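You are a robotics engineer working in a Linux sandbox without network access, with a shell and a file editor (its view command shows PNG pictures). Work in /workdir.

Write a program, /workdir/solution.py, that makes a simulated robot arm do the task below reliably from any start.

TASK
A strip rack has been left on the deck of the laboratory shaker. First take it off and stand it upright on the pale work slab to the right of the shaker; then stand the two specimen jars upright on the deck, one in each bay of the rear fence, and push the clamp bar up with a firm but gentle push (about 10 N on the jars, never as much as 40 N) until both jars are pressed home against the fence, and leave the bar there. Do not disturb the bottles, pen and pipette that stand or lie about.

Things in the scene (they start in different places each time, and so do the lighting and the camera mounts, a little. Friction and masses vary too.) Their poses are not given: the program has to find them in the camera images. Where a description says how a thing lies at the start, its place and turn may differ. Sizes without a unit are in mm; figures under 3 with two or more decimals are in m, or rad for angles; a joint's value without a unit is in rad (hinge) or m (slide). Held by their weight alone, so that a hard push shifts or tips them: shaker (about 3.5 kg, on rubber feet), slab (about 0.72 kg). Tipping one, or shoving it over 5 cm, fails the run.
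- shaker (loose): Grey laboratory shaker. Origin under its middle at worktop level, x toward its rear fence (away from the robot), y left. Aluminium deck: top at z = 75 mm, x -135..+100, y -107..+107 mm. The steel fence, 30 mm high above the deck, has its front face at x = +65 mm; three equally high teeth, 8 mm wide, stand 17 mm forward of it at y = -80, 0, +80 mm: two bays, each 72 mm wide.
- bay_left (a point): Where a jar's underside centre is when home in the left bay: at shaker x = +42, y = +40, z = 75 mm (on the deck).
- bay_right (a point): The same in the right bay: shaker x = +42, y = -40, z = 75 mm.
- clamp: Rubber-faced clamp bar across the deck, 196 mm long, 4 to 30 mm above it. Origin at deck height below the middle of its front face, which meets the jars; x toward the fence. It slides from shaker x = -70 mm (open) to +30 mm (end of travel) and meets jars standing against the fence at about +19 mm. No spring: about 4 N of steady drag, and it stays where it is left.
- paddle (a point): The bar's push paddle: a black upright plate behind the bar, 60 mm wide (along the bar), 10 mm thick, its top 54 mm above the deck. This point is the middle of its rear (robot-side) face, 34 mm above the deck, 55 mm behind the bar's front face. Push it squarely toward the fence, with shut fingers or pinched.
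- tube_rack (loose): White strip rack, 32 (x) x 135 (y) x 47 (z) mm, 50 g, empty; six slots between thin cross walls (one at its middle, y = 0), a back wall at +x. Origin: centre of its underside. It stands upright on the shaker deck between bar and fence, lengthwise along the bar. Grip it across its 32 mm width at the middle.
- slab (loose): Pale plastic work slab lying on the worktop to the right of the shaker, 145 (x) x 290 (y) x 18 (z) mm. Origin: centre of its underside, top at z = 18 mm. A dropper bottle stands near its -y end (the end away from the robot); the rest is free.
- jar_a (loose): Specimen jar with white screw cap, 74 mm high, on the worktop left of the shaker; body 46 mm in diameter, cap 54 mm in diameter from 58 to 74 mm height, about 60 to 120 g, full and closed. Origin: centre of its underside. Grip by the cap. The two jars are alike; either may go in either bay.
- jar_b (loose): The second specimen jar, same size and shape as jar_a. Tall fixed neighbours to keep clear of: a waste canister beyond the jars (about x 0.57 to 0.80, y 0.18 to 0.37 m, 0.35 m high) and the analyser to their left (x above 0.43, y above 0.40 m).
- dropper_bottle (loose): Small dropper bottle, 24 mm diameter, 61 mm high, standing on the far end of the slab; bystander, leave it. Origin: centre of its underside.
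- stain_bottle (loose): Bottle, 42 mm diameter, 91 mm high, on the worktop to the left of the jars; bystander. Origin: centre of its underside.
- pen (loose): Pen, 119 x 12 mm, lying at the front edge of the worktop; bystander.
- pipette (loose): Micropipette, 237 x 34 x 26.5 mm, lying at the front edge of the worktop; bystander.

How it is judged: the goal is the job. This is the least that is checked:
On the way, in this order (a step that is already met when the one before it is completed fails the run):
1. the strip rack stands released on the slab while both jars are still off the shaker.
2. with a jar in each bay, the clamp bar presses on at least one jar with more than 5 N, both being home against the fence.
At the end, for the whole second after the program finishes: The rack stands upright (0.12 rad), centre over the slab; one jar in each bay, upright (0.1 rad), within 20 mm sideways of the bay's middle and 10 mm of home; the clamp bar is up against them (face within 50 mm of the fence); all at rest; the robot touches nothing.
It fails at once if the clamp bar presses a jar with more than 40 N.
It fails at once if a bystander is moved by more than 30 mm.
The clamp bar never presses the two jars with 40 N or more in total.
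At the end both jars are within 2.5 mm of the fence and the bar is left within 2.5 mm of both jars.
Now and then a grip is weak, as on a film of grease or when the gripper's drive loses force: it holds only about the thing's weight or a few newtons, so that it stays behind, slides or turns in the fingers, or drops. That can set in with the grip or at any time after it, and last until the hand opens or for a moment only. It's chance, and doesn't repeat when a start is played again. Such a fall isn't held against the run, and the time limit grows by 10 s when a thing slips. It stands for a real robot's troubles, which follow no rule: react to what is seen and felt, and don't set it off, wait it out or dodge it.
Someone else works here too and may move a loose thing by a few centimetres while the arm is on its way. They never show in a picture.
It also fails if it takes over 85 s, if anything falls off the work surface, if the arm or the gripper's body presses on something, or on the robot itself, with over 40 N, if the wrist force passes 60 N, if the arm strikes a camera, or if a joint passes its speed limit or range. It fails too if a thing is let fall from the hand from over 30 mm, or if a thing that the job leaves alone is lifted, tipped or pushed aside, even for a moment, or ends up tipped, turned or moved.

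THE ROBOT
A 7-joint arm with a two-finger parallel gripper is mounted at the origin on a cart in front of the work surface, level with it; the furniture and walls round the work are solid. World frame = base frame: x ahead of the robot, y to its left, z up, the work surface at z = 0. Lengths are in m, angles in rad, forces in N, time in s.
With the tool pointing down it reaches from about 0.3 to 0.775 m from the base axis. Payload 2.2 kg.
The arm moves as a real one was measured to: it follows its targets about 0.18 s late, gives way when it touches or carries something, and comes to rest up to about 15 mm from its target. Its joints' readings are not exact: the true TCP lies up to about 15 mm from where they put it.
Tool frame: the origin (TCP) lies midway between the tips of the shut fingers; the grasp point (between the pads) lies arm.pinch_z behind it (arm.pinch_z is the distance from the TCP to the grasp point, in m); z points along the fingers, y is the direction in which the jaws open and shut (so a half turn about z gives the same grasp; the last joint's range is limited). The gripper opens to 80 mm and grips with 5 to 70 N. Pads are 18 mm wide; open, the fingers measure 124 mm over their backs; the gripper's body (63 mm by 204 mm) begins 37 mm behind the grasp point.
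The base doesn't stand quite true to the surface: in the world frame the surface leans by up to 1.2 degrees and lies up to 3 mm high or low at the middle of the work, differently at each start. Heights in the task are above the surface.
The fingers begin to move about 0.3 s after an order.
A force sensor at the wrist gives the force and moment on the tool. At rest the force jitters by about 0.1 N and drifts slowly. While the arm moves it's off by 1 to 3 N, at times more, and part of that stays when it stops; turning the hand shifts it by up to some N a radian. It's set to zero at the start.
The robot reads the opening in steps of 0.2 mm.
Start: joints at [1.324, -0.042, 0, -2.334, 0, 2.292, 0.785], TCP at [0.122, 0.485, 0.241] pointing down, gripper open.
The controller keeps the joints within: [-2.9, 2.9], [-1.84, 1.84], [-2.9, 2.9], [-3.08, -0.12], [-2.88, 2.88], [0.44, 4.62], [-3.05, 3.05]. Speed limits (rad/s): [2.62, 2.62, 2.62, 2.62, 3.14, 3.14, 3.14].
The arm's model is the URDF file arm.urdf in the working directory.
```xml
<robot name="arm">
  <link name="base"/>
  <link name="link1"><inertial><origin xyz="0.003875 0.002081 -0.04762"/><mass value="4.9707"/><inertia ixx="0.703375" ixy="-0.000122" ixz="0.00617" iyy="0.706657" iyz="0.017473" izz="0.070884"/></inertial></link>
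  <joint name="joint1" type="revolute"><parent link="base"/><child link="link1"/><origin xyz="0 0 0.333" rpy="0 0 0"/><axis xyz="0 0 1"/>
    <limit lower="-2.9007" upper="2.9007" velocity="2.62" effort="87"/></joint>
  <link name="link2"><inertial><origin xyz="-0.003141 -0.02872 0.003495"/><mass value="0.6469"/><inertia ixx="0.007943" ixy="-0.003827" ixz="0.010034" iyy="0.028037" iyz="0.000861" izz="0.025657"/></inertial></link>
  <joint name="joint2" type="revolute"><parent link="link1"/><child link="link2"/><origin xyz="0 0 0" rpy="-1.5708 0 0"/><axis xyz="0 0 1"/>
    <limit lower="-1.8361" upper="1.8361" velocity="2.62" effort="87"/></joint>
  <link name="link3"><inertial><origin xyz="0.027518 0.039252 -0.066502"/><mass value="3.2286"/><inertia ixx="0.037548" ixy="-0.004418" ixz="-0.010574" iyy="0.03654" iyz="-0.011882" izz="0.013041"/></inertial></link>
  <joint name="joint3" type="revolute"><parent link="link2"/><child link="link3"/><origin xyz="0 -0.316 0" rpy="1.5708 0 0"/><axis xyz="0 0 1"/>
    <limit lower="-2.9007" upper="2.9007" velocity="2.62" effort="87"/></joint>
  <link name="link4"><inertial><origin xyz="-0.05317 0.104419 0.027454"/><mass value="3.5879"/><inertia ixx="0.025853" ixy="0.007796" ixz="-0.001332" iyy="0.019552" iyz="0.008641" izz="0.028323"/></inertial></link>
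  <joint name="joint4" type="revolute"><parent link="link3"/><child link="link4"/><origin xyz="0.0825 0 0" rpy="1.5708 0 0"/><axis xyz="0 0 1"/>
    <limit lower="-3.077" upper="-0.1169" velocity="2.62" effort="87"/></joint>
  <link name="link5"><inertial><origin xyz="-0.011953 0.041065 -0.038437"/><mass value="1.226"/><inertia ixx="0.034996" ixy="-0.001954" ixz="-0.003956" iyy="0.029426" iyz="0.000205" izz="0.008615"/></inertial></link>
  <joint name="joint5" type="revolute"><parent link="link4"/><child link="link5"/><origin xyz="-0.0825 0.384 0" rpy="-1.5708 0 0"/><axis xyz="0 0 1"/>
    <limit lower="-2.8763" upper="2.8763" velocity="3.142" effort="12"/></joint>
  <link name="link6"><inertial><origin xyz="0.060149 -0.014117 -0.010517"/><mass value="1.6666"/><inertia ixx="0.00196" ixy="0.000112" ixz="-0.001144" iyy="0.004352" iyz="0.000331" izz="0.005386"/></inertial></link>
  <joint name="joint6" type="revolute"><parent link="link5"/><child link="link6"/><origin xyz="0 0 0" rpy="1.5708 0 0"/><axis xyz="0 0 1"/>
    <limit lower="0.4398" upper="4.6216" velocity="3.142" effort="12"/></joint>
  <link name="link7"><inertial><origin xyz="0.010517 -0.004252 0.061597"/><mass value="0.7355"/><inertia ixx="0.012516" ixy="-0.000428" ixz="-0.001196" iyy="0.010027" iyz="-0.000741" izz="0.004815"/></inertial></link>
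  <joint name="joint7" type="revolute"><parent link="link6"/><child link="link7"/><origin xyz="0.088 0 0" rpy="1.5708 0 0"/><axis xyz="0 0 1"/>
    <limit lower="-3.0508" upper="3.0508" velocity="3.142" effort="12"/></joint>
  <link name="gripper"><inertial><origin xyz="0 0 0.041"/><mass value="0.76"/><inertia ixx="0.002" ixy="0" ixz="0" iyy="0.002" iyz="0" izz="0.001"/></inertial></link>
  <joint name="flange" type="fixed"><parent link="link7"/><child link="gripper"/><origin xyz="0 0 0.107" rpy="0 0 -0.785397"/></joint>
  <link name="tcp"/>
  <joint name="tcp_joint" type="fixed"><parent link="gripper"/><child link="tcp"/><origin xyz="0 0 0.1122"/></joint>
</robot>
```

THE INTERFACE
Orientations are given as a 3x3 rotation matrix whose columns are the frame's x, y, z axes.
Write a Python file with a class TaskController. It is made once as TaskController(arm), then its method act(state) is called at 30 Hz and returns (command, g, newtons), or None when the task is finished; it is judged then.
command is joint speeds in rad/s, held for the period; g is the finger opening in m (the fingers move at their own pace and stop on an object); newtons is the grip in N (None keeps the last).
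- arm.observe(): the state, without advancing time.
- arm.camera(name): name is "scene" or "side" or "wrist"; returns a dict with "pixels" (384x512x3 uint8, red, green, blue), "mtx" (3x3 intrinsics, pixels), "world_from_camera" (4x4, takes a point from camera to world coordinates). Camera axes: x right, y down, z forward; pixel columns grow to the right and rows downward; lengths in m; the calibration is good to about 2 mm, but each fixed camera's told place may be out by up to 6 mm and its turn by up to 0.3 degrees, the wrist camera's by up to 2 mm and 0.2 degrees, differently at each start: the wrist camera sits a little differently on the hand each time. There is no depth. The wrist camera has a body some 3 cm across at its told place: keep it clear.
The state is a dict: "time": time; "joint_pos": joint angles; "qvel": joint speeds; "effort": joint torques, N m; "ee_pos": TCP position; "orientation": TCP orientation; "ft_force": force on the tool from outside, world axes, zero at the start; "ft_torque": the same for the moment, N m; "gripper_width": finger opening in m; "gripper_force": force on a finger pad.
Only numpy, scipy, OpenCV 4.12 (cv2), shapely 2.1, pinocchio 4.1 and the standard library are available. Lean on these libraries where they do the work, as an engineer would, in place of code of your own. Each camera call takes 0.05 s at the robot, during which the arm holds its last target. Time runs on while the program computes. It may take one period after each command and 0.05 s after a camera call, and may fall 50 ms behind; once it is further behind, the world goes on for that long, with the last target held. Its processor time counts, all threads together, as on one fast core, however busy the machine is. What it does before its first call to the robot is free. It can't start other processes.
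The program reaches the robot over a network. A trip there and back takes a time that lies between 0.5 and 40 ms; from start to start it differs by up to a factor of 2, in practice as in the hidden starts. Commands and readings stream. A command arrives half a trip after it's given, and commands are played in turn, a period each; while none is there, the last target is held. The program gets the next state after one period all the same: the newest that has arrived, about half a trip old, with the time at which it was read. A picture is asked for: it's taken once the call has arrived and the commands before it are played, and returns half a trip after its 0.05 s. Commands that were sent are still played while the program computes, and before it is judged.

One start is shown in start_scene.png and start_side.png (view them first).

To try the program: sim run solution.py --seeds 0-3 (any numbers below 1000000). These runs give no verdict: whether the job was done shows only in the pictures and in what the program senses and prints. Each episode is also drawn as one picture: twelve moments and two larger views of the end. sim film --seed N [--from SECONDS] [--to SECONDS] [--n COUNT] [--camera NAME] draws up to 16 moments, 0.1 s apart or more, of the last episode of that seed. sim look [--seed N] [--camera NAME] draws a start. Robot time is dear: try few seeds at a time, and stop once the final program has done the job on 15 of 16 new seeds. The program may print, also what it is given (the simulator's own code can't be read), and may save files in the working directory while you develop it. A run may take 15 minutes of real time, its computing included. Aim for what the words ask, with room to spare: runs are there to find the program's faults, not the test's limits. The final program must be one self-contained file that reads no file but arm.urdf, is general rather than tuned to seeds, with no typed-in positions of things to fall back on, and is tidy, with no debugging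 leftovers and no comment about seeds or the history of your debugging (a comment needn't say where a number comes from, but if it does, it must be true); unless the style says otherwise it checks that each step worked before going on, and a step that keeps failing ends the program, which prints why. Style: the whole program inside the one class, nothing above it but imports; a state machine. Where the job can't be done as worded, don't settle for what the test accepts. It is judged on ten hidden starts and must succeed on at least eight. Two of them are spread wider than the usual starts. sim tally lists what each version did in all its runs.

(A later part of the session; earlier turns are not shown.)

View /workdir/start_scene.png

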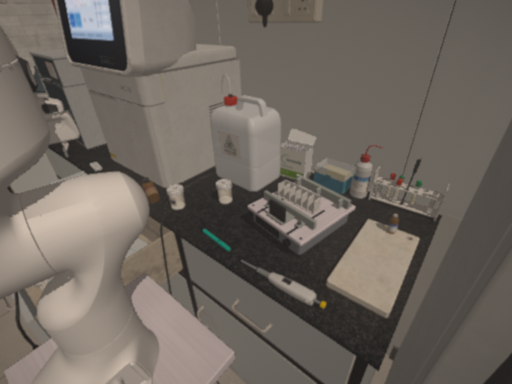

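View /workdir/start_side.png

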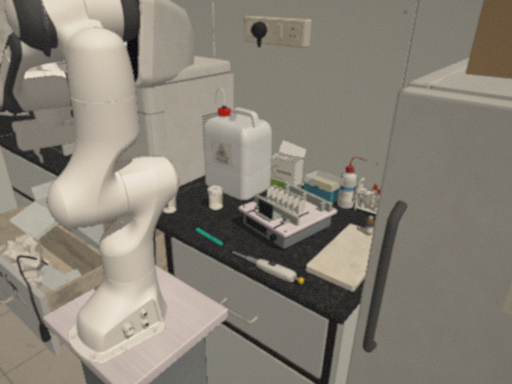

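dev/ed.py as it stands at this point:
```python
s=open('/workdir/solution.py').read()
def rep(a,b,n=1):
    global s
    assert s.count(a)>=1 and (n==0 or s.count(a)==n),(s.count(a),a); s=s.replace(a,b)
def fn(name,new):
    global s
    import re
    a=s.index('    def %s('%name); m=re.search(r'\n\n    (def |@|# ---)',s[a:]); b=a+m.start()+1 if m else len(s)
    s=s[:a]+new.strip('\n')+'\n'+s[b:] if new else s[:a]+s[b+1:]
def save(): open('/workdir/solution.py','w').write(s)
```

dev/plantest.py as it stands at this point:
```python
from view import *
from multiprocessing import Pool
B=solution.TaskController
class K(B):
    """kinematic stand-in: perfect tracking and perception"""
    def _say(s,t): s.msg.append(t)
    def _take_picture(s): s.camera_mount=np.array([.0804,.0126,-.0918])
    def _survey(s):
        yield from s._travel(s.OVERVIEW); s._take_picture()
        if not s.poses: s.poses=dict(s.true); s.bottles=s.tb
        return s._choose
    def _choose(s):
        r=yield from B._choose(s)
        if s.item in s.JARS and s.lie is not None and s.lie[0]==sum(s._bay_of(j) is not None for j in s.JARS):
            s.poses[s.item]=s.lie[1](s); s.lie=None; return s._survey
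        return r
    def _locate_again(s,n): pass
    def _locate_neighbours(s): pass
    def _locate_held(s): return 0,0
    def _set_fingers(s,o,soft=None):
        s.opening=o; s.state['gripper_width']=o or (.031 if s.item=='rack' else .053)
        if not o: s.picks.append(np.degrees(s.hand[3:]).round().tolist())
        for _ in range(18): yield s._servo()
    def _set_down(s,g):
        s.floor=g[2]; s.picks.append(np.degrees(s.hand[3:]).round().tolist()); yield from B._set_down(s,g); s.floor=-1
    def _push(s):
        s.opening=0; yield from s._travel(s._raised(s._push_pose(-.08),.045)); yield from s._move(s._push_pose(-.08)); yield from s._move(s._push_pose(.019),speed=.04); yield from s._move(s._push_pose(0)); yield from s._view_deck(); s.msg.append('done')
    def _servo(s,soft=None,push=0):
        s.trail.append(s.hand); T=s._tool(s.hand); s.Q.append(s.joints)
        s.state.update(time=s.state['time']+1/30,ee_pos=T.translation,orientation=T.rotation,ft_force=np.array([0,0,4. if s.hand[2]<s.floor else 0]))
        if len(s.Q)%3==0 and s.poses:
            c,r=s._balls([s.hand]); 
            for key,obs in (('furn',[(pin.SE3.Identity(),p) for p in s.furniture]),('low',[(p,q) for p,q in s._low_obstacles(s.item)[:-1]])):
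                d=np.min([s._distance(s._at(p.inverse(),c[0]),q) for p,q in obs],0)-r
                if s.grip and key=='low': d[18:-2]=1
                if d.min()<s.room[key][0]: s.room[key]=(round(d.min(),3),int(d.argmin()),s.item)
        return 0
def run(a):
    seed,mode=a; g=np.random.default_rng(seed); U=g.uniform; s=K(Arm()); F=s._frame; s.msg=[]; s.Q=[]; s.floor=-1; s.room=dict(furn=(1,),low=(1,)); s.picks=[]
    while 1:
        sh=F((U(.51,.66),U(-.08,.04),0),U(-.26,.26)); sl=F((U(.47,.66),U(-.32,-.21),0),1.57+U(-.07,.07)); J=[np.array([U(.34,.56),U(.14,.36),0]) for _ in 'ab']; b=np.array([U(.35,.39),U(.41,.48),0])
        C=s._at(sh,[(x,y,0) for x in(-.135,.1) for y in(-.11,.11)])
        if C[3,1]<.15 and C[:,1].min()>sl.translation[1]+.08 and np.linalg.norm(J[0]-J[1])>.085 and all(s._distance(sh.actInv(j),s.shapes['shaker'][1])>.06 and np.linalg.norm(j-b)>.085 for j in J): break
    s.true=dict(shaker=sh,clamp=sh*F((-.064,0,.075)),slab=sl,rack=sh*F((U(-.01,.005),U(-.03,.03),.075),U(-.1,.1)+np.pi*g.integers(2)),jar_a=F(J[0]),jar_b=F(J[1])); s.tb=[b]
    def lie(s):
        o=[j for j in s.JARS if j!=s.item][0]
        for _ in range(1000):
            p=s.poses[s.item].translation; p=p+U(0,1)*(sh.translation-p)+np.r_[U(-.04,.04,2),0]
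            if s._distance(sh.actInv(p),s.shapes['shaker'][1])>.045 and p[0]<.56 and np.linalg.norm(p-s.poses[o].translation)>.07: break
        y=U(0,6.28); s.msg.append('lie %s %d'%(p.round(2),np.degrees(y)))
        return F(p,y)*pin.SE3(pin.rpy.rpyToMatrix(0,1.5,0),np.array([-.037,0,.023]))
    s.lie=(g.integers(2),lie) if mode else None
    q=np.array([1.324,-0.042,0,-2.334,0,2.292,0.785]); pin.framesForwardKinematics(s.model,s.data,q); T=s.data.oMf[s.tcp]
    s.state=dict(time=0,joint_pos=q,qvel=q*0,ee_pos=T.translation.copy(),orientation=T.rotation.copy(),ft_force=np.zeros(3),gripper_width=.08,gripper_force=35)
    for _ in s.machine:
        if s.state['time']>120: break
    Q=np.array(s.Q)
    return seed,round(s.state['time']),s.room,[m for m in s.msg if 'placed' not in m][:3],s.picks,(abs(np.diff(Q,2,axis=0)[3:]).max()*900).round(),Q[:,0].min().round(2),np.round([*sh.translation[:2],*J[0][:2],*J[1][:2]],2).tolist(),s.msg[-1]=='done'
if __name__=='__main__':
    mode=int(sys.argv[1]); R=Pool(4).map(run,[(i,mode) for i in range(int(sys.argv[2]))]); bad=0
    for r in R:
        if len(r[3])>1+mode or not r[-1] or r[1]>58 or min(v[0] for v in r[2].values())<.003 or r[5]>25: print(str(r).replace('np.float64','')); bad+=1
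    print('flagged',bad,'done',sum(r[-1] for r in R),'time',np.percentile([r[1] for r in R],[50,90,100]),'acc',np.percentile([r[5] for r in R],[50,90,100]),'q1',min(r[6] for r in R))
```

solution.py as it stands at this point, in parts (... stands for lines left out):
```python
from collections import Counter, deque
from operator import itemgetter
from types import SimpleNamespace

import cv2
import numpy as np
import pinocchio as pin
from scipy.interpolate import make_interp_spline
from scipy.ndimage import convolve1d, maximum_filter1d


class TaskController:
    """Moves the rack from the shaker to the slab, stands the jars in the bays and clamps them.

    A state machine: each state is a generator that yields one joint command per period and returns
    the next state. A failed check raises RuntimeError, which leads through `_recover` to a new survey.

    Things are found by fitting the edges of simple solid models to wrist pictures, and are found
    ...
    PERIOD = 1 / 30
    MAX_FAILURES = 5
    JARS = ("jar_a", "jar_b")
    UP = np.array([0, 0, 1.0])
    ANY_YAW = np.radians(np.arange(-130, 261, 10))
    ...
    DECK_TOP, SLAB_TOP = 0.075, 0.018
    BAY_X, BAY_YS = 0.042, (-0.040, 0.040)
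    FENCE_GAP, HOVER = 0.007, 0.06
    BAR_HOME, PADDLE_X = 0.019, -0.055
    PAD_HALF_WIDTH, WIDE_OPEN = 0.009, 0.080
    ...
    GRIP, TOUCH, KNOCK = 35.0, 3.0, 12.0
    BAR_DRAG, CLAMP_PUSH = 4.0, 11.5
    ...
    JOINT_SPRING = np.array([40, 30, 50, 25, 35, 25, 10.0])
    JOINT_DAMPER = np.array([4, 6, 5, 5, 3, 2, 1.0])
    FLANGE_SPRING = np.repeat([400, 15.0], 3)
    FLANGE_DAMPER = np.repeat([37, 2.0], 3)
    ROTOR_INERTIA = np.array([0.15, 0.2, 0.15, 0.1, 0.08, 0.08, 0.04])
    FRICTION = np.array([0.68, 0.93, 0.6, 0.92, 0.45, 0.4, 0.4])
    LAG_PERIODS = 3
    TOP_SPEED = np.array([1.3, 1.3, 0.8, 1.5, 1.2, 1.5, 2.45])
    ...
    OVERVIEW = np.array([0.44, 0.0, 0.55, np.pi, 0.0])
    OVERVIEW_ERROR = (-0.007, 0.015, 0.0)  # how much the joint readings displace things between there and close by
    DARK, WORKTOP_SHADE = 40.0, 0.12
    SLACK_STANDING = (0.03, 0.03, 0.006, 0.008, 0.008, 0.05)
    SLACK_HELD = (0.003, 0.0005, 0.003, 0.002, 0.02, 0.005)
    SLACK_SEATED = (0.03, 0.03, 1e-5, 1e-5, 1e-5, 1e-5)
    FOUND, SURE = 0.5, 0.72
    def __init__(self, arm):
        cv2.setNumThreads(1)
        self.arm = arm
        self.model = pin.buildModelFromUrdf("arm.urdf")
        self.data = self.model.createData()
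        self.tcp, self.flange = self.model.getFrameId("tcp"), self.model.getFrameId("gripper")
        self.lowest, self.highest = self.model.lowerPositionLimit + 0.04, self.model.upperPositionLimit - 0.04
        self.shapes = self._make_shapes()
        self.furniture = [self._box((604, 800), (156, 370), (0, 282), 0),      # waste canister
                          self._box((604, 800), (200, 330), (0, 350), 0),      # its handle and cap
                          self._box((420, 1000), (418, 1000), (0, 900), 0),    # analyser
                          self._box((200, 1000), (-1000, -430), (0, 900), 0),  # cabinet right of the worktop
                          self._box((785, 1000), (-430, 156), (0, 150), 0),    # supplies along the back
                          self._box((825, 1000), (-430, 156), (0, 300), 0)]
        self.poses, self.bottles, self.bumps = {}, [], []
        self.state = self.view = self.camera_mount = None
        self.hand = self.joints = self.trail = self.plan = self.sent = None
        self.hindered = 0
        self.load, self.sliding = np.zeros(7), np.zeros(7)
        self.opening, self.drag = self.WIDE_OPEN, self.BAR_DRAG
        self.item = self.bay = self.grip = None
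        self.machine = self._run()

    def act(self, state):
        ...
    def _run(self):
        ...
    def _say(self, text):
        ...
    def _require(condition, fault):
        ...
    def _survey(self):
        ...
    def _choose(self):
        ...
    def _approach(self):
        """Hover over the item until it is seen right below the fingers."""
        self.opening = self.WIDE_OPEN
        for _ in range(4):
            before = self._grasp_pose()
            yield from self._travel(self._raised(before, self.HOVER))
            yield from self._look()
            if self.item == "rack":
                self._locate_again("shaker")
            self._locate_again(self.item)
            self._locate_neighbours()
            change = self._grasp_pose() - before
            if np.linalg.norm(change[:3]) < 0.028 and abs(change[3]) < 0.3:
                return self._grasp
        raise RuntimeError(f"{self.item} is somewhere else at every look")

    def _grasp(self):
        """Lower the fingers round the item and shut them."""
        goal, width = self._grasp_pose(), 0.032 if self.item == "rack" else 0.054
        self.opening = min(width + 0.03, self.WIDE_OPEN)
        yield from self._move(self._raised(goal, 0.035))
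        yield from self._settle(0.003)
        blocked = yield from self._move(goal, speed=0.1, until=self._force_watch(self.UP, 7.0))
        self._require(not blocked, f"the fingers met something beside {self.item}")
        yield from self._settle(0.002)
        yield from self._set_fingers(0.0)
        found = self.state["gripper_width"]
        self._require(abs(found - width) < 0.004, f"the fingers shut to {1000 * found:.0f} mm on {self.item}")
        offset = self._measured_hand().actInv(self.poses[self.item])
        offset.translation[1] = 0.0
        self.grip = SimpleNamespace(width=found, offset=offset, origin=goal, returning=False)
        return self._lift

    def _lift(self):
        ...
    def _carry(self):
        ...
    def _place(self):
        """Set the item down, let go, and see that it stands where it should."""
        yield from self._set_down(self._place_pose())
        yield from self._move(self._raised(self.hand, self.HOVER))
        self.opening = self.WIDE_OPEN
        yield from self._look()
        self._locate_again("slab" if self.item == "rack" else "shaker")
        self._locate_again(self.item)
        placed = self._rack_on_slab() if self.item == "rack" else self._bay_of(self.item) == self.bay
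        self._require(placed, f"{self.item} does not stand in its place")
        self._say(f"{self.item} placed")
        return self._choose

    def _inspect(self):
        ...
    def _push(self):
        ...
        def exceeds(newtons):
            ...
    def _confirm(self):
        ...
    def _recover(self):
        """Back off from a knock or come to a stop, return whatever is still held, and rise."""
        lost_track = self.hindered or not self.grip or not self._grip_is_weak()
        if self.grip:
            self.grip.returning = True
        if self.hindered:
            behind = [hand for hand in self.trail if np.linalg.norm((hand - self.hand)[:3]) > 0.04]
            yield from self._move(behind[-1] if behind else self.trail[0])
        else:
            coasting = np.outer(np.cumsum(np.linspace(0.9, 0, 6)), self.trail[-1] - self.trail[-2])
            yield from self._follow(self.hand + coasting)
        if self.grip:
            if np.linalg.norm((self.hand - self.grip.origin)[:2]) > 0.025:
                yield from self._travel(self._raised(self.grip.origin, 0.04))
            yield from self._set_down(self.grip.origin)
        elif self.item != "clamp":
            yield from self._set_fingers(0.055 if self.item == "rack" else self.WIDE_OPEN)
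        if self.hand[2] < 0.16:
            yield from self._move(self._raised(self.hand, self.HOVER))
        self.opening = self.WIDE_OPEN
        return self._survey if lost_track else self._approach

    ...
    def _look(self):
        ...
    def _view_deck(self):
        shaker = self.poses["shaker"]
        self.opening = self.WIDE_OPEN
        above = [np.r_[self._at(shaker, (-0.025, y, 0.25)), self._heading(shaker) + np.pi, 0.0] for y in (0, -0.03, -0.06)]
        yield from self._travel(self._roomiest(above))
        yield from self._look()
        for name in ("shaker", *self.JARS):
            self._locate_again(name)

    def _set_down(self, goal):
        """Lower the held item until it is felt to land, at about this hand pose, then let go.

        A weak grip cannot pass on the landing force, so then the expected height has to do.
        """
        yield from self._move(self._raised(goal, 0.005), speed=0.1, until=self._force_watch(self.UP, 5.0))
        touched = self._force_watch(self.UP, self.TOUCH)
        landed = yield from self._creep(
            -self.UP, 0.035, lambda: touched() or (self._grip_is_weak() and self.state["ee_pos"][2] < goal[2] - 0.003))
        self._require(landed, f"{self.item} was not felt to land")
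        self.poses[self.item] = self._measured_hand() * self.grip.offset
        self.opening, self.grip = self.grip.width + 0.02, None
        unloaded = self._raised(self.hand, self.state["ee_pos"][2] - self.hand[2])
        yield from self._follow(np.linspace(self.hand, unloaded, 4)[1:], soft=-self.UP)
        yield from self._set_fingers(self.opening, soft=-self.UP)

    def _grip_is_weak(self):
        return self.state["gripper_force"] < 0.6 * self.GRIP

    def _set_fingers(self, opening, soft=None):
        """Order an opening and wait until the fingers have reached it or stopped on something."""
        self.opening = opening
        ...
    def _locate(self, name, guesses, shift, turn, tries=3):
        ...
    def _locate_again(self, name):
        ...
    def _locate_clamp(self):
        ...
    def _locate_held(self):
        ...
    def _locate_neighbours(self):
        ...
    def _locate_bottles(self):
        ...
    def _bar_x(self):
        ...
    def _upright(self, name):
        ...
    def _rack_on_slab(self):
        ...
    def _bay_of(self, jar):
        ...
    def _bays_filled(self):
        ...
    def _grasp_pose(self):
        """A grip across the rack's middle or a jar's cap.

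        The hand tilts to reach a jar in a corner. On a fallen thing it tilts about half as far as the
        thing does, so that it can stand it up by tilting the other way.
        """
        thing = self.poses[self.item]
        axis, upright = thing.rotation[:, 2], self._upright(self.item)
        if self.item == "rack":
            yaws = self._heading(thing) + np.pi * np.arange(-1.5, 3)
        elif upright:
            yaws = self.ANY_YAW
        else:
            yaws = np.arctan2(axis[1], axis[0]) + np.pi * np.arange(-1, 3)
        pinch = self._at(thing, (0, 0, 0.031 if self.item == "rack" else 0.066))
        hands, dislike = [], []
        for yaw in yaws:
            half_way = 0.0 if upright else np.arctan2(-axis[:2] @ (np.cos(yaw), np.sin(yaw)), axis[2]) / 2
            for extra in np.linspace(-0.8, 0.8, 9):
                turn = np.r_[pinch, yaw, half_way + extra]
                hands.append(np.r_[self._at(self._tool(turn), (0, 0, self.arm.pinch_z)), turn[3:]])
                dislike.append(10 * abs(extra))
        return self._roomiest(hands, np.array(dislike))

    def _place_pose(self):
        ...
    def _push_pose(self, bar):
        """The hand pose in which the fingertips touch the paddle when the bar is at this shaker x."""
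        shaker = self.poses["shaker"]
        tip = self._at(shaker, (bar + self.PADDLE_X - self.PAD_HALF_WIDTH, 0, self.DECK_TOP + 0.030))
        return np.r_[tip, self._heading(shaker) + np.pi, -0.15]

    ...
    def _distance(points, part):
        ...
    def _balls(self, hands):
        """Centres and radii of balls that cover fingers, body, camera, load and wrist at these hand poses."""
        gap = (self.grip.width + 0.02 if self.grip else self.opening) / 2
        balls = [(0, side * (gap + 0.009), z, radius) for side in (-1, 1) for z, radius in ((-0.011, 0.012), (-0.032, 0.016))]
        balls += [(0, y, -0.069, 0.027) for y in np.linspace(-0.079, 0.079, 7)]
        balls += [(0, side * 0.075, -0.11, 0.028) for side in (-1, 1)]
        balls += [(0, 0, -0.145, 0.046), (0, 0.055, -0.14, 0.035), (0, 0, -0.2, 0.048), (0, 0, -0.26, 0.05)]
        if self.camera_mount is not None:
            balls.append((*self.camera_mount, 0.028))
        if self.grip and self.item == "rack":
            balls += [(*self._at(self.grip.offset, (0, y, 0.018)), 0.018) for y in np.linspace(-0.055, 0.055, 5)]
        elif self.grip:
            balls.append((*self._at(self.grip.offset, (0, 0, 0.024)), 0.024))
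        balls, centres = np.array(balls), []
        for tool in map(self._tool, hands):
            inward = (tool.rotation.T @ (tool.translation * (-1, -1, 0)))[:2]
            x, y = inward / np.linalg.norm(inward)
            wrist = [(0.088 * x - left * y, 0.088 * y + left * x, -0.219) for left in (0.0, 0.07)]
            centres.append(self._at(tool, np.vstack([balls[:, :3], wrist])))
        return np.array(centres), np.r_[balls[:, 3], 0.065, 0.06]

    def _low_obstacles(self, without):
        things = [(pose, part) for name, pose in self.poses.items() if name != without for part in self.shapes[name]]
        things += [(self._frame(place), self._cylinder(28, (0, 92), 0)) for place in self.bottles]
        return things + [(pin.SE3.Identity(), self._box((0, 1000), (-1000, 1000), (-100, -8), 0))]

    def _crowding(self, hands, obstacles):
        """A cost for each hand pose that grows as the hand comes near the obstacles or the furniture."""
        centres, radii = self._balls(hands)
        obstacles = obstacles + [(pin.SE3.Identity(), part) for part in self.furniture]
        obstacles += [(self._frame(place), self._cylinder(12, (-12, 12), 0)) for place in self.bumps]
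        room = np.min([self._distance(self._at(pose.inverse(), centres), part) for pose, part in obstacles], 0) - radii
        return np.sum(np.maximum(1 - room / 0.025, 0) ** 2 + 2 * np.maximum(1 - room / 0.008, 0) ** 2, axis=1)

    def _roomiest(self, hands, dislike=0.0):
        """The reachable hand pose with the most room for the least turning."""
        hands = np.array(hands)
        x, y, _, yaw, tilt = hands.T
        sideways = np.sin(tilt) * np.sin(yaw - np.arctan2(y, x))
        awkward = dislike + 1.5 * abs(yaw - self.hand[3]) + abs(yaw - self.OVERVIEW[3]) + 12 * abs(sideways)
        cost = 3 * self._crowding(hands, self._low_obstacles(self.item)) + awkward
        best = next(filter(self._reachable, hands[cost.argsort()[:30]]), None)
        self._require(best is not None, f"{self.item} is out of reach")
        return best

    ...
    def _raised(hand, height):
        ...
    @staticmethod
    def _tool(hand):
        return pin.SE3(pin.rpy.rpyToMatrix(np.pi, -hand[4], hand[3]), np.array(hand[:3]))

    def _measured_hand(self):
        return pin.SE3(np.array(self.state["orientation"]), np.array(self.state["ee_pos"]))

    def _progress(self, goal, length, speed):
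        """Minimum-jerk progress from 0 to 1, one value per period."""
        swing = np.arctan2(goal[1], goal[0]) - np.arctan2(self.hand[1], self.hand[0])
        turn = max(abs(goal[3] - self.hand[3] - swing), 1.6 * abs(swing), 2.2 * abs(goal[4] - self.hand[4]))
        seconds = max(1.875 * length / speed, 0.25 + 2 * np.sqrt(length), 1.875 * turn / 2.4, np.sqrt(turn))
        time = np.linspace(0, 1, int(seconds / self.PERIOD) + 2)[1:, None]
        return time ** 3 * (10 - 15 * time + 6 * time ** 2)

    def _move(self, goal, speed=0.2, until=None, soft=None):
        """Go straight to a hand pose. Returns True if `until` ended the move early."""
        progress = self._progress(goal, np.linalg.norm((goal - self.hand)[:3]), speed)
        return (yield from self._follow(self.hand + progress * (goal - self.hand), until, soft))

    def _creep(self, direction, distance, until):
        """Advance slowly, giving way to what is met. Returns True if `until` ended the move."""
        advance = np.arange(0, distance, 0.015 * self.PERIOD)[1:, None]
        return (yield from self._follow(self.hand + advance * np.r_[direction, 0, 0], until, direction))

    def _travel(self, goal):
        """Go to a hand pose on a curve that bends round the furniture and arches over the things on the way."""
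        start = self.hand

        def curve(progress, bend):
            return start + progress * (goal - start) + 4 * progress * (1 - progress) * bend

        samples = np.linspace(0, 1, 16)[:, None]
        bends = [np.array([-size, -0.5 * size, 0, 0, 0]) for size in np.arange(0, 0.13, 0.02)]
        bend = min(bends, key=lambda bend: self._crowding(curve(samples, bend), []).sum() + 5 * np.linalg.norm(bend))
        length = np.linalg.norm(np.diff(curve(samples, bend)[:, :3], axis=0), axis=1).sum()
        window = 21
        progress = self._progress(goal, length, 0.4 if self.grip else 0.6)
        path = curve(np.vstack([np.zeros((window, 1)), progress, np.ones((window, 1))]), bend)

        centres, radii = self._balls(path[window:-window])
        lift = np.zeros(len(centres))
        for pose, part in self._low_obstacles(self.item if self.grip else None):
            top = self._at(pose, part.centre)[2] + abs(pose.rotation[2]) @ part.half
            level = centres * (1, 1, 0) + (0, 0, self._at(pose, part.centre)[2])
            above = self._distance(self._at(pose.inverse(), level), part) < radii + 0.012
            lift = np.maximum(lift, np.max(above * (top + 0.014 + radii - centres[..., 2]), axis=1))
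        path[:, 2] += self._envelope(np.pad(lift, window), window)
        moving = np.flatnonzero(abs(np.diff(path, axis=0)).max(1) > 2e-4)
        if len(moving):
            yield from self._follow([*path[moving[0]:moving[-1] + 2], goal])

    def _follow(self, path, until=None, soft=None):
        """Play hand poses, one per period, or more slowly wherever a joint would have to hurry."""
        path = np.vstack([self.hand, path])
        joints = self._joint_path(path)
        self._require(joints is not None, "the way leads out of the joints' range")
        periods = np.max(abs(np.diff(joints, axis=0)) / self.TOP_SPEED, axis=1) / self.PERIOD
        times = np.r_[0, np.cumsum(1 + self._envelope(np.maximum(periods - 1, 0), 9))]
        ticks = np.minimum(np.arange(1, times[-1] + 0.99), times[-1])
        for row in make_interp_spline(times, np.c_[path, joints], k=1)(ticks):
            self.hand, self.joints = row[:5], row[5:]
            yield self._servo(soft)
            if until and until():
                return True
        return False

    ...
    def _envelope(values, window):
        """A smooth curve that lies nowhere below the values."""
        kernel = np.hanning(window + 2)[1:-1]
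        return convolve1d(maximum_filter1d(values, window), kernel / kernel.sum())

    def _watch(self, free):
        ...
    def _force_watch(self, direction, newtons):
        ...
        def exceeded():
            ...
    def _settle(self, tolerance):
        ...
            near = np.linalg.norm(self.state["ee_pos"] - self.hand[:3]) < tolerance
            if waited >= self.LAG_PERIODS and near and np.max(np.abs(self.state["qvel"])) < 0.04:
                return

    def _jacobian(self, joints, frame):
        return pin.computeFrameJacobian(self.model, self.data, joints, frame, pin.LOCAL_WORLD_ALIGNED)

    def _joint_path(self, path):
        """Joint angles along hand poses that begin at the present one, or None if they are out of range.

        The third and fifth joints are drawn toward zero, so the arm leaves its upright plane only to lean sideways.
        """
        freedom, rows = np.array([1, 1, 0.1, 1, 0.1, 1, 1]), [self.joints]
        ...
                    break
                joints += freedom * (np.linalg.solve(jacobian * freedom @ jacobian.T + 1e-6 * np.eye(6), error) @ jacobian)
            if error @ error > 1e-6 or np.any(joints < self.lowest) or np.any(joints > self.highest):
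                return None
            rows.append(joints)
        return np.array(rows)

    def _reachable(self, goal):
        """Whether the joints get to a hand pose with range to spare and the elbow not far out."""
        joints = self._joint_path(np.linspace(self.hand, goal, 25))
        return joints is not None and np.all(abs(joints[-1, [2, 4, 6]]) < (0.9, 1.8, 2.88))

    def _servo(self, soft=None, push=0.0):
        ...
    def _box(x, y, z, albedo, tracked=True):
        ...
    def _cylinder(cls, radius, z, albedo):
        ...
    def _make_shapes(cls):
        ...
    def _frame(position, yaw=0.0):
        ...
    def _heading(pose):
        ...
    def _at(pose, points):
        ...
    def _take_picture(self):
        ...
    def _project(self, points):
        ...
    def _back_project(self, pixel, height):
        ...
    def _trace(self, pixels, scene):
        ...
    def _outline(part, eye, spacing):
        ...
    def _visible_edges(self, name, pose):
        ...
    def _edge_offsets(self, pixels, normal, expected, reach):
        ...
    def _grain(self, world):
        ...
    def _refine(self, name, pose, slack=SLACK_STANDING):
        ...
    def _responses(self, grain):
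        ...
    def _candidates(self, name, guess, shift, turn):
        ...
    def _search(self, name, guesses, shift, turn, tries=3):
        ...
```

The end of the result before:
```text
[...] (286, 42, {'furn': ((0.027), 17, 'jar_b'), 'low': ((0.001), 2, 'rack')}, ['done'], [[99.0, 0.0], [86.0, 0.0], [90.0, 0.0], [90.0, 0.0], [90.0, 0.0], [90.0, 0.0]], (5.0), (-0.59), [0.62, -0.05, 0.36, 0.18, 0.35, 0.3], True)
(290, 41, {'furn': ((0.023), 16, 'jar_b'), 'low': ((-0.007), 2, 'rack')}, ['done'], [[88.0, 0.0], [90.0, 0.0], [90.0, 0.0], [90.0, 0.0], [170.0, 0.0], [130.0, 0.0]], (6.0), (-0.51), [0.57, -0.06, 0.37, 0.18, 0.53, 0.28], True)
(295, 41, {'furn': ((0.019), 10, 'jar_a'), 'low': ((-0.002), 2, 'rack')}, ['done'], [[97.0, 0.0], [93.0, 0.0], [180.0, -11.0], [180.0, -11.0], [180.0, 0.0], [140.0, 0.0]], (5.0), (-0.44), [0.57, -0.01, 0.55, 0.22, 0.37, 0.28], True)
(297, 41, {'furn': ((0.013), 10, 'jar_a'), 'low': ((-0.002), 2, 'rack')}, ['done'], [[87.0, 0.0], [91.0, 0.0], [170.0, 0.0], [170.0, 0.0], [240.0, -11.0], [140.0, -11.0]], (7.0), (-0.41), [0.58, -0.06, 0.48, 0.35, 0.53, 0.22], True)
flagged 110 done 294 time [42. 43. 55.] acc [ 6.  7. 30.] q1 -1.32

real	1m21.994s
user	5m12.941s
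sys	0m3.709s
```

```bash
cd /workdir/dev; python3 - <<'E'
import ed
from ed import *
fn('_joint_path','''
    def _solve_joints(self, hand, joints):
        """Joint angles near the given ones for a hand pose, or None. The third and fifth joints move least."""
        goal, freedom = self._tool(hand), np.array([1, 1, 0.1, 1, 0.1, 1, 1])
        for _ in range(20):
            jacobian = self._jacobian(joints, self.tcp)
            now = pin.updateFramePlacement(self.model, self.data, self.tcp)
            error = np.r_[goal.translation - now.translation, pin.log3(goal.rotation @ now.rotation.T)]
            if error @ error < 1e-11:
                return joints
            step = freedom * (np.linalg.solve(jacobian * freedom @ jacobian.T + 1e-6 * np.eye(6), error) @ jacobian)
            joints = joints + step / max(1, abs(step).max() / 0.3)
        return None

    def _posture(self, hand):
        """The arm's usual posture for a hand pose, or None if that leaves a joint too little range."""
        bearing = np.arctan2(hand[1], hand[0])
        joints = np.array([bearing, 0.3, 0, -2.1, 0, 2.4, np.pi / 4 + bearing - hand[3]])
        for tilt in np.linspace(0, hand[4], int(abs(hand[4]) / 0.05) + 2):
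            joints = self._solve_joints(np.r_[hand[:4], tilt], joints * (1, 1, 0.7, 1, 0.7, 1, 1))
            if joints is None:
                return None
        in_range = np.all(joints > self.lowest + 0.13) and np.all(joints < self.highest - 0.13)
        elbow_in = np.all(abs(joints[[0, 2, 4]]) < (1.15, 0.9, 1.8))
        return joints if in_range and elbow_in else None

    def _joint_path(self, path, progress, final):
        """Blend the joints toward their final angles while keeping the fingertips on the path."""
        level_moves = np.array([[1, 0, 0, 0, 0, 0, 1], [0, 1, 0, 0, 0, 1, 0], [0, 0, 0, 1, 0, -1, 0]]).T
        rows, correction = self.joints + progress * (final - self.joints), np.zeros(7)
        for joints, hand in zip(rows, path):
            for _ in range(2):
                jacobian = self._jacobian(joints + correction, self.tcp)[:3]
                error = hand[:3] - pin.updateFramePlacement(self.model, self.data, self.tcp).translation
                correction += level_moves @ np.linalg.solve(jacobian @ level_moves, error)
            joints += correction
        return rows
''')
fn('_reachable','')
rep('''    def _follow(self, path, until=None, soft=None):
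        """Play hand poses, one per period, or more slowly wherever a joint would have to hurry."""
        path = np.vstack([self.hand, path])
        joints = self._joint_path(path)
        self._require(joints is not None, "the way leads out of the joints' range")
''','''    def _line(self, goal, progress, until=None, soft=None):
        final = self._solve_joints(goal, self.joints)
        self._require(final is not None, "the way leads out of reach")
        path = self.hand + progress * (goal - self.hand)
        return (yield from self._follow(path, self._joint_path(path, progress, final), until, soft))

    def _follow(self, path, joints, until=None, soft=None):
        """Play a path, one pose per period, or more slowly wherever a joint would have to hurry."""
        path, joints = np.vstack([self.hand, path]), np.vstack([self.joints, joints])
''')
rep("self._follow(self.hand + progress * (goal - self.hand), until, soft)","self._line(goal, progress, until, soft)")
rep('''        advance = np.arange(0, distance, 0.015 * self.PERIOD)[1:, None]
        return (yield from self._follow(self.hand + advance * np.r_[direction, 0, 0], until, direction))''','''        goal = self.hand + np.r_[distance * direction, 0, 0]
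        return (yield from self._line(goal, self._ramp(distance / 0.015), until, direction))''')
rep('''    def _progress(self''','''    def _ramp(self, seconds):
        return np.linspace(0, 1, int(seconds / self.PERIOD) + 2)[1:, None]

    def _progress(self''')
rep("time = np.linspace(0, 1, int(seconds / self.PERIOD) + 2)[1:, None]","time = self._ramp(seconds)")
rep("self._follow(np.linspace(self.hand, unloaded, 4)[1:], soft","self._line(unloaded, self._ramp(0.08), soft")
rep('''            coasting = np.outer(np.cumsum(np.linspace(0.9, 0, 6)), self.trail[-1] - self.trail[-2])
            yield from self._follow(self.hand + coasting)
''','''            yield from self._line(self.hand + 3.5 * (self.trail[-1] - self.trail[-2]), 1 - (1 - self._ramp(0.2)) ** 2)
''')
rep("next(filter(self._reachable, hands[cost.argsort()[:30]]), None)","next((hand for hand in hands[cost.argsort()[:40]] if self._posture(hand) is not None\n                     and self._posture(self._raised(hand, self.HOVER)) is not None), None)")
fn('_travel','''
    def _travel(self, goal):
        """Go to a hand pose on a curve that bends round the furniture and arches over the things on the way."""
        start, final = self.hand, self._posture(goal)
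        self._require(final is not None, "the way leads out of reach")

        def curve(progress, bend):
            return start + progress * (goal - start) + 4 * progress * (1 - progress) * bend

        samples = np.sin(np.linspace(0, np.pi / 2, 22))[1:-1, None] ** 2
        bends = [np.array([-x, -y, 0, 0, 0]) for x in (0, 0.025, 0.05, 0.08, 0.12) for y in (0, 0.03, 0.07, 0.13)]
        bend = min(bends, key=lambda bend: self._crowding(curve(samples, bend), []).sum() + 8 * np.linalg.norm(bend))
        length = np.linalg.norm(np.diff(curve(samples, bend)[:, :3], axis=0), axis=1).sum()
        progress = self._progress(goal, length, 0.4 if self.grip else 0.6)

        centres, radii = self._balls(curve(progress, bend))
        lift = np.zeros(len(progress))
        for pose, part in self._low_obstacles(self.item if self.grip else None):
            middle = self._at(pose, part.centre)[2]
            top = middle + abs(pose.rotation[2]) @ part.half
            level = self._at(pose.inverse(), centres * (1, 1, 0) + middle * self.UP)
            above = self._distance(level, part) < radii + 0.016
            lift = np.maximum(lift, np.max(above * (top + 0.016 + radii - centres[..., 2]), axis=1))

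        window = 21
        progress = np.vstack([np.zeros((window, 1)), progress, np.ones((window, 1))])
        path = curve(progress, bend)
        path[:, 2] += self._envelope(np.pad(lift, window), window)
        moving = abs(np.diff(path, axis=0, prepend=[start])).max(1) > 1e-4
        moving[-1] = True
        yield from self._follow(path[moving], self._joint_path(path[moving], progress[moving], final))
''')
a=ed.s.index("        balls, centres = np.array(balls), []"); b=ed.s.index("\n    def _low_obstacles")
ed.s=ed.s[:a]+'''        balls, hands = np.array(balls), np.array(hands)
        turns = Rotation.from_euler("ZYX", np.c_[hands[:, 3], -hands[:, 4], np.full(len(hands), np.pi)]).as_matrix()
        along = turns[:, :, 2]
        left = np.cross(hands[:, :3] * (1, 1, 0), along)
        left /= np.linalg.norm(left, axis=1, keepdims=True)
        wrist = 0.088 * np.cross(left, along) - 0.219 * along
        centres = np.hstack([balls[:, :3] @ turns.swapaxes(1, 2), np.stack([wrist, wrist + 0.07 * left], 1)])
        return hands[:, None, :3] + centres, np.r_[balls[:, 3], 0.065, 0.06]
'''+ed.s[b:]
rep("maximum_filter1d\n\n","maximum_filter1d\nfrom scipy.spatial.transform import Rotation\n\n")
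rep("(0, 300), 0)]","(0, 300), 0),\n                          self._cylinder(130, (0, 420), 0)]                    # the arm's own base")
rep("+ 2 * np.maximum(1 - room / 0.008","+ 4 * np.maximum(1 - room / 0.008")
# rack opening and grip depth
rep('''        self.opening = self.WIDE_OPEN
        for _ in range(4):''','''        self.opening = self._clear_opening()
        for _ in range(4):''')
rep("        self.opening = min(width + 0.03, self.WIDE_OPEN)\n","")
rep('0.055 if self.item == "rack" else self.WIDE_OPEN','self._clear_opening()')
rep('''    def _grip_is_weak(''','''    def _clear_opening(self):
        return 0.052 if self.item == "rack" else self.WIDE_OPEN

    def _grip_is_weak(''')
rep('''        pinch = self._at(thing, (0, 0, 0.031 if self.item == "rack" else 0.066))
        hands, dislike = [], []
        for yaw in yaws:
''','''        heights = (0.031, 0.041) if self.item == "rack" else (0.066,)
        hands, dislike = [], []
        for yaw in yaws:
''')
rep('''            for extra in np.linspace(-0.8, 0.8, 9):
                turn = np.r_[pinch, yaw, half_way + extra]''','''            for height, extra in product(heights, np.linspace(-0.8, 0.8, 9)):
                turn = np.r_[self._at(thing, (0, 0, height)), yaw, half_way + extra]''')
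rep("dislike.append(10 * abs(extra))","dislike.append(10 * abs(extra) + 12 * (height != heights[0]))")
rep("from operator","from itertools import product\nfrom operator")
# push pose
rep('''        return np.r_[tip, self._heading(shaker) + np.pi, -0.15]''','''        return np.r_[tip, self._facing_fence(), -0.15]

    def _facing_fence(self):
        """The yaw at which the camera looks toward the fence, as nearly as the last joint allows."""
        shaker = self.poses["shaker"]
        x, y, _ = self._at(shaker, (-0.15, 0, 0))
        return np.pi + min(self._heading(shaker), np.arctan2(y, x) + 0.3)''')
rep("(-0.025, y, 0.25)), self._heading(shaker) + np.pi,","(-0.025, y, 0.25)), self._facing_fence(),")
save()
E
sed -i "s/    for r in R:$/    for r in R:\n        if bad>=14: break/; s/<.003 or/<.001 or/" plantest.py
export OMP_NUM_THREADS=1; time python3 plantest.py 0 300;  python3 plantest.py 1 120
```

```text
(7, 45, {'furn': ((0.029), 10, 'jar_a'), 'low': ((0.013), 0, 'rack')}, ['push failed: the way leads out of reach', 'push failed: the way leads out of reach', 'push failed: the way leads out of reach'], [[93.0, 0.0], [90.0, 0.0], [90.0, 0.0], [90.0, 0.0], [90.0, 0.0], [90.0, 0.0]], (6.0), (-0.39), [0.52, -0.02, 0.45, 0.19, 0.34, 0.18], False)
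(61, 47, {'furn': ((-0.008), 16, 'jar_a'), 'low': ((0.003), 2, 'rack')}, ['done'], [[92.0, 0.0], [94.0, 0.0], [100.0, 0.0], [100.0, 0.0], [220.0, -46.0], [-110.0, -46.0]], (5.0), (-0.5), [0.57, 0.01, 0.56, 0.35, 0.38, 0.29], True)
(159, 47, {'furn': ((-0.018), 15, 'jar_a'), 'low': ((0.007), 6, 'jar_a')}, ['done'], [[85.0, 0.0], [89.0, 0.0], [90.0, 0.0], [90.0, 0.0], [210.0, -46.0], [-120.0, -46.0]], (5.0), (-0.68), [0.63, -0.01, 0.56, 0.34, 0.38, 0.21], True)
(165, 43, {'furn': ((-0.0), 4, 'jar_b'), 'low': ((0.001), 2, 'rack')}, ['done'], [[101.0, 0.0], [87.0, 0.0], [220.0, -46.0], [180.0, -46.0], [200.0, 0.0], [140.0, 0.0]], (6.0), (-0.35), [0.58, -0.01, 0.36, 0.36, 0.56, 0.35], True)
(220, 42, {'furn': ((0.013), 10, 'jar_a'), 'low': ((0.0), 2, 'rack')}, ['done'], [[105.0, 0.0], [92.0, 0.0], [160.0, 0.0], [160.0, 0.0], [230.0, -23.0], [160.0, -23.0]], (5.0), (-0.43), [0.64, -0.06, 0.47, 0.35, 0.53, 0.18], True)
(294, 45, {'furn': ((0.023), 10, 'jar_b'), 'low': ((0.013), 0, 'rack')}, ['push failed: the way leads out of reach', 'push failed: the way leads out of reach', 'push failed: the way leads out of reach'], [[81.0, 0.0], [89.0, 0.0], [160.0, 0.0], [160.0, 0.0], [240.0, 0.0], [210.0, 0.0]], (5.0), (-0.45), [0.51, -0.03, 0.44, 0.33, 0.52, 0.22], False)
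flagged 6 done 298 time [41. 43. 47.] acc [6. 6. 8.] q1 -0.68
(0, 47, {'furn': ((0.004), 10, 'clamp'), 'low': ((-0.016), 17, 'jar_b')}, ['lie [0.48 0.2  0.  ] 338', 'done'], [[94.0, 0.0], [86.0, 0.0], [90.0, 0.0], [90.0, 0.0], [159.0, -3.0], [130.0, -89.0]], (4.0), (-0.43), [0.52, 0.02, 0.41, 0.17, 0.44, 0.32], True)
(1, 51, {'furn': ((-0.022), 5, 'jar_b'), 'low': ((-0.01), 17, 'jar_b')}, ['lie [0.55 0.17 0.  ] 41', 'done'], [[85.0, 0.0], [89.0, 0.0], [222.0, -3.0], [-90.0, -89.0], [-90.0, 0.0], [-90.0, 0.0]], (4.0), (-0.87), [0.56, 0.01, 0.38, 0.2, 0.51, 0.2], True)
(2, 49, {'furn': ((0.001), 10, 'jar_b'), 'low': ((-0.009), 17, 'jar_b')}, ['lie [0.51 0.31 0.  ] 323', 'done'], [[93.0, 0.0], [87.0, 0.0], [143.0, -3.0], [-80.0, -89.0], [-70.0, 0.0], [-70.0, 0.0]], (5.0), (-0.76), [0.56, 0.03, 0.38, 0.33, 0.49, 0.33], True)
(4, 47, {'furn': ((0.011), 16, 'jar_b'), 'low': ((-0.034), 6, 'jar_b')}, ['lie [0.5  0.23 0.  ] 230', 'done'], [[104.0, 0.0], [93.0, 0.0], [100.0, 0.0], [100.0, 0.0], [231.0, 3.0], [120.0, 89.0]], (3.0), (-0.58), [0.57, 0.01, 0.38, 0.27, 0.5, 0.35], True)
(5, 46, {'furn': ((0.017), 10, 'jar_a'), 'low': ((-0.002), 2, 'jar_a')}, ['lie [0.43 0.19 0.  ] 135', 'done'], [[75.0, 0.0], [92.0, 0.0], [160.0, 0.0], [160.0, 0.0], [135.0, -9.0], [-20.0, 77.0]], (4.0), (-0.44), [0.63, -0.04, 0.39, 0.21, 0.52, 0.25], True)
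(6, 45, {'furn': ((0.016), 16, 'jar_b'), 'low': ((-0.003), 10, 'jar_a')}, ['lie [0.46 0.22 0.  ] 157', 'done'], [[83.0, 0.0], [89.0, 0.0], [157.0, 3.0], [90.0, 89.0], [230.0, 0.0], [210.0, 0.0]], (5.0), (-0.86), [0.62, -0.02, 0.47, 0.21, 0.43, 0.34], True)
(7, 53, {'furn': ((-0.0), 10, 'jar_a'), 'low': ((-0.031), 4, 'jar_a')}, ['lie [0.5  0.14 0.  ] 304', 'push failed: the way leads out of reach', 'push failed: the way leads out of reach'], [[93.0, 0.0], [90.0, 0.0], [125.0, -3.0], [-80.0, -89.0], [-80.0, 0.0], [-80.0, 0.0]], (6.0), (-0.81), [0.52, -0.02, 0.45, 0.19, 0.34, 0.18], False)
(8, 50, {'furn': ((0.018), 16, 'jar_b'), 'low': ((-0.018), 4, 'jar_b')}, ['lie [0.51 0.11 0.  ] 34', 'done'], [[98.0, 0.0], [91.0, 0.0], [215.0, -3.0], [-70.0, -89.0], [-70.0, 0.0], [-70.0, 0.0]], (3.0), (-0.81), [0.54, -0.06, 0.47, 0.28, 0.54, 0.17], True)
(9, 46, {'furn': ((0.014), 10, 'jar_b'), 'low': ((-0.008), 4, 'jar_a')}, ['lie [0.53 0.17 0.  ] 201', 'done'], [[95.0, 0.0], [92.0, 0.0], [201.0, 3.0], [100.0, 89.0], [230.0, 0.0], [140.0, 0.0]], (6.0), (-0.82), [0.61, -0.02, 0.54, 0.21, 0.5, 0.33], True)
(10, 46, {'furn': ((0.023), 16, 'jar_b'), 'low': ((-0.0), 2, 'jar_a')}, ['lie [0.4  0.15 0.  ] 206', 'done'], [[82.0, 0.0], [91.0, 0.0], [170.0, 0.0], [170.0, 0.0], [207.0, -20.0], [-20.0, 66.0]], (4.0), (-0.47), [0.59, -0.04, 0.37, 0.19, 0.53, 0.27], True)
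(11, 45, {'furn': ((0.027), 10, 'jar_b'), 'low': ((-0.001), 2, 'jar_b')}, ['lie [0.51 0.23 0.  ] 154', 'done'], [[89.0, 0.0], [93.0, 0.0], [100.0, 0.0], [100.0, 0.0], [155.0, -20.0], [-10.0, 66.0]], (4.0), (-0.6), [0.53, -0.02, 0.36, 0.17, 0.55, 0.28], True)
(13, 47, {'furn': ((0.026), 12, 'jar_b'), 'low': ((-0.034), 7, 'jar_b')}, ['lie [0.48 0.13 0.  ] 197', 'done'], [[94.0, 0.0], [87.0, 0.0], [160.0, 0.0], [160.0, 0.0], [197.0, 3.0], [100.0, 89.0]], (4.0), (-0.73), [0.52, -0.03, 0.52, 0.25, 0.39, 0.31], True)
(14, 47, {'furn': ((0.017), 5, 'jar_a'), 'low': ((-0.018), 17, 'jar_b')}, ['lie [0.43 0.32 0.  ] 270', 'done'], [[83.0, 0.0], [91.0, 0.0], [200.0, -11.0], [180.0, -11.0], [91.0, 20.0], [-100.0, -66.0]], (4.0), (-0.73), [0.61, 0.01, 0.55, 0.21, 0.44, 0.34], True)
(15, 48, {'furn': ((0.007), 20, 'jar_b'), 'low': ((-0.043), 17, 'jar_b')}, ['lie [0.49 0.23 0.  ] 339', 'done'], [[80.0, 0.0], [87.0, 0.0], [140.0, 0.0], [140.0, 0.0], [160.0, -3.0], [-90.0, -89.0]], (5.0), (-0.86), [0.61, 0.02, 0.5, 0.22, 0.44, 0.35], True)
flagged 14 done 118 time [ 47.  50. 120.] acc [ 4.  6. 64.] q1 -19.94

real	1m3.564s
user	4m5.750s
sys	0m2.885s
```

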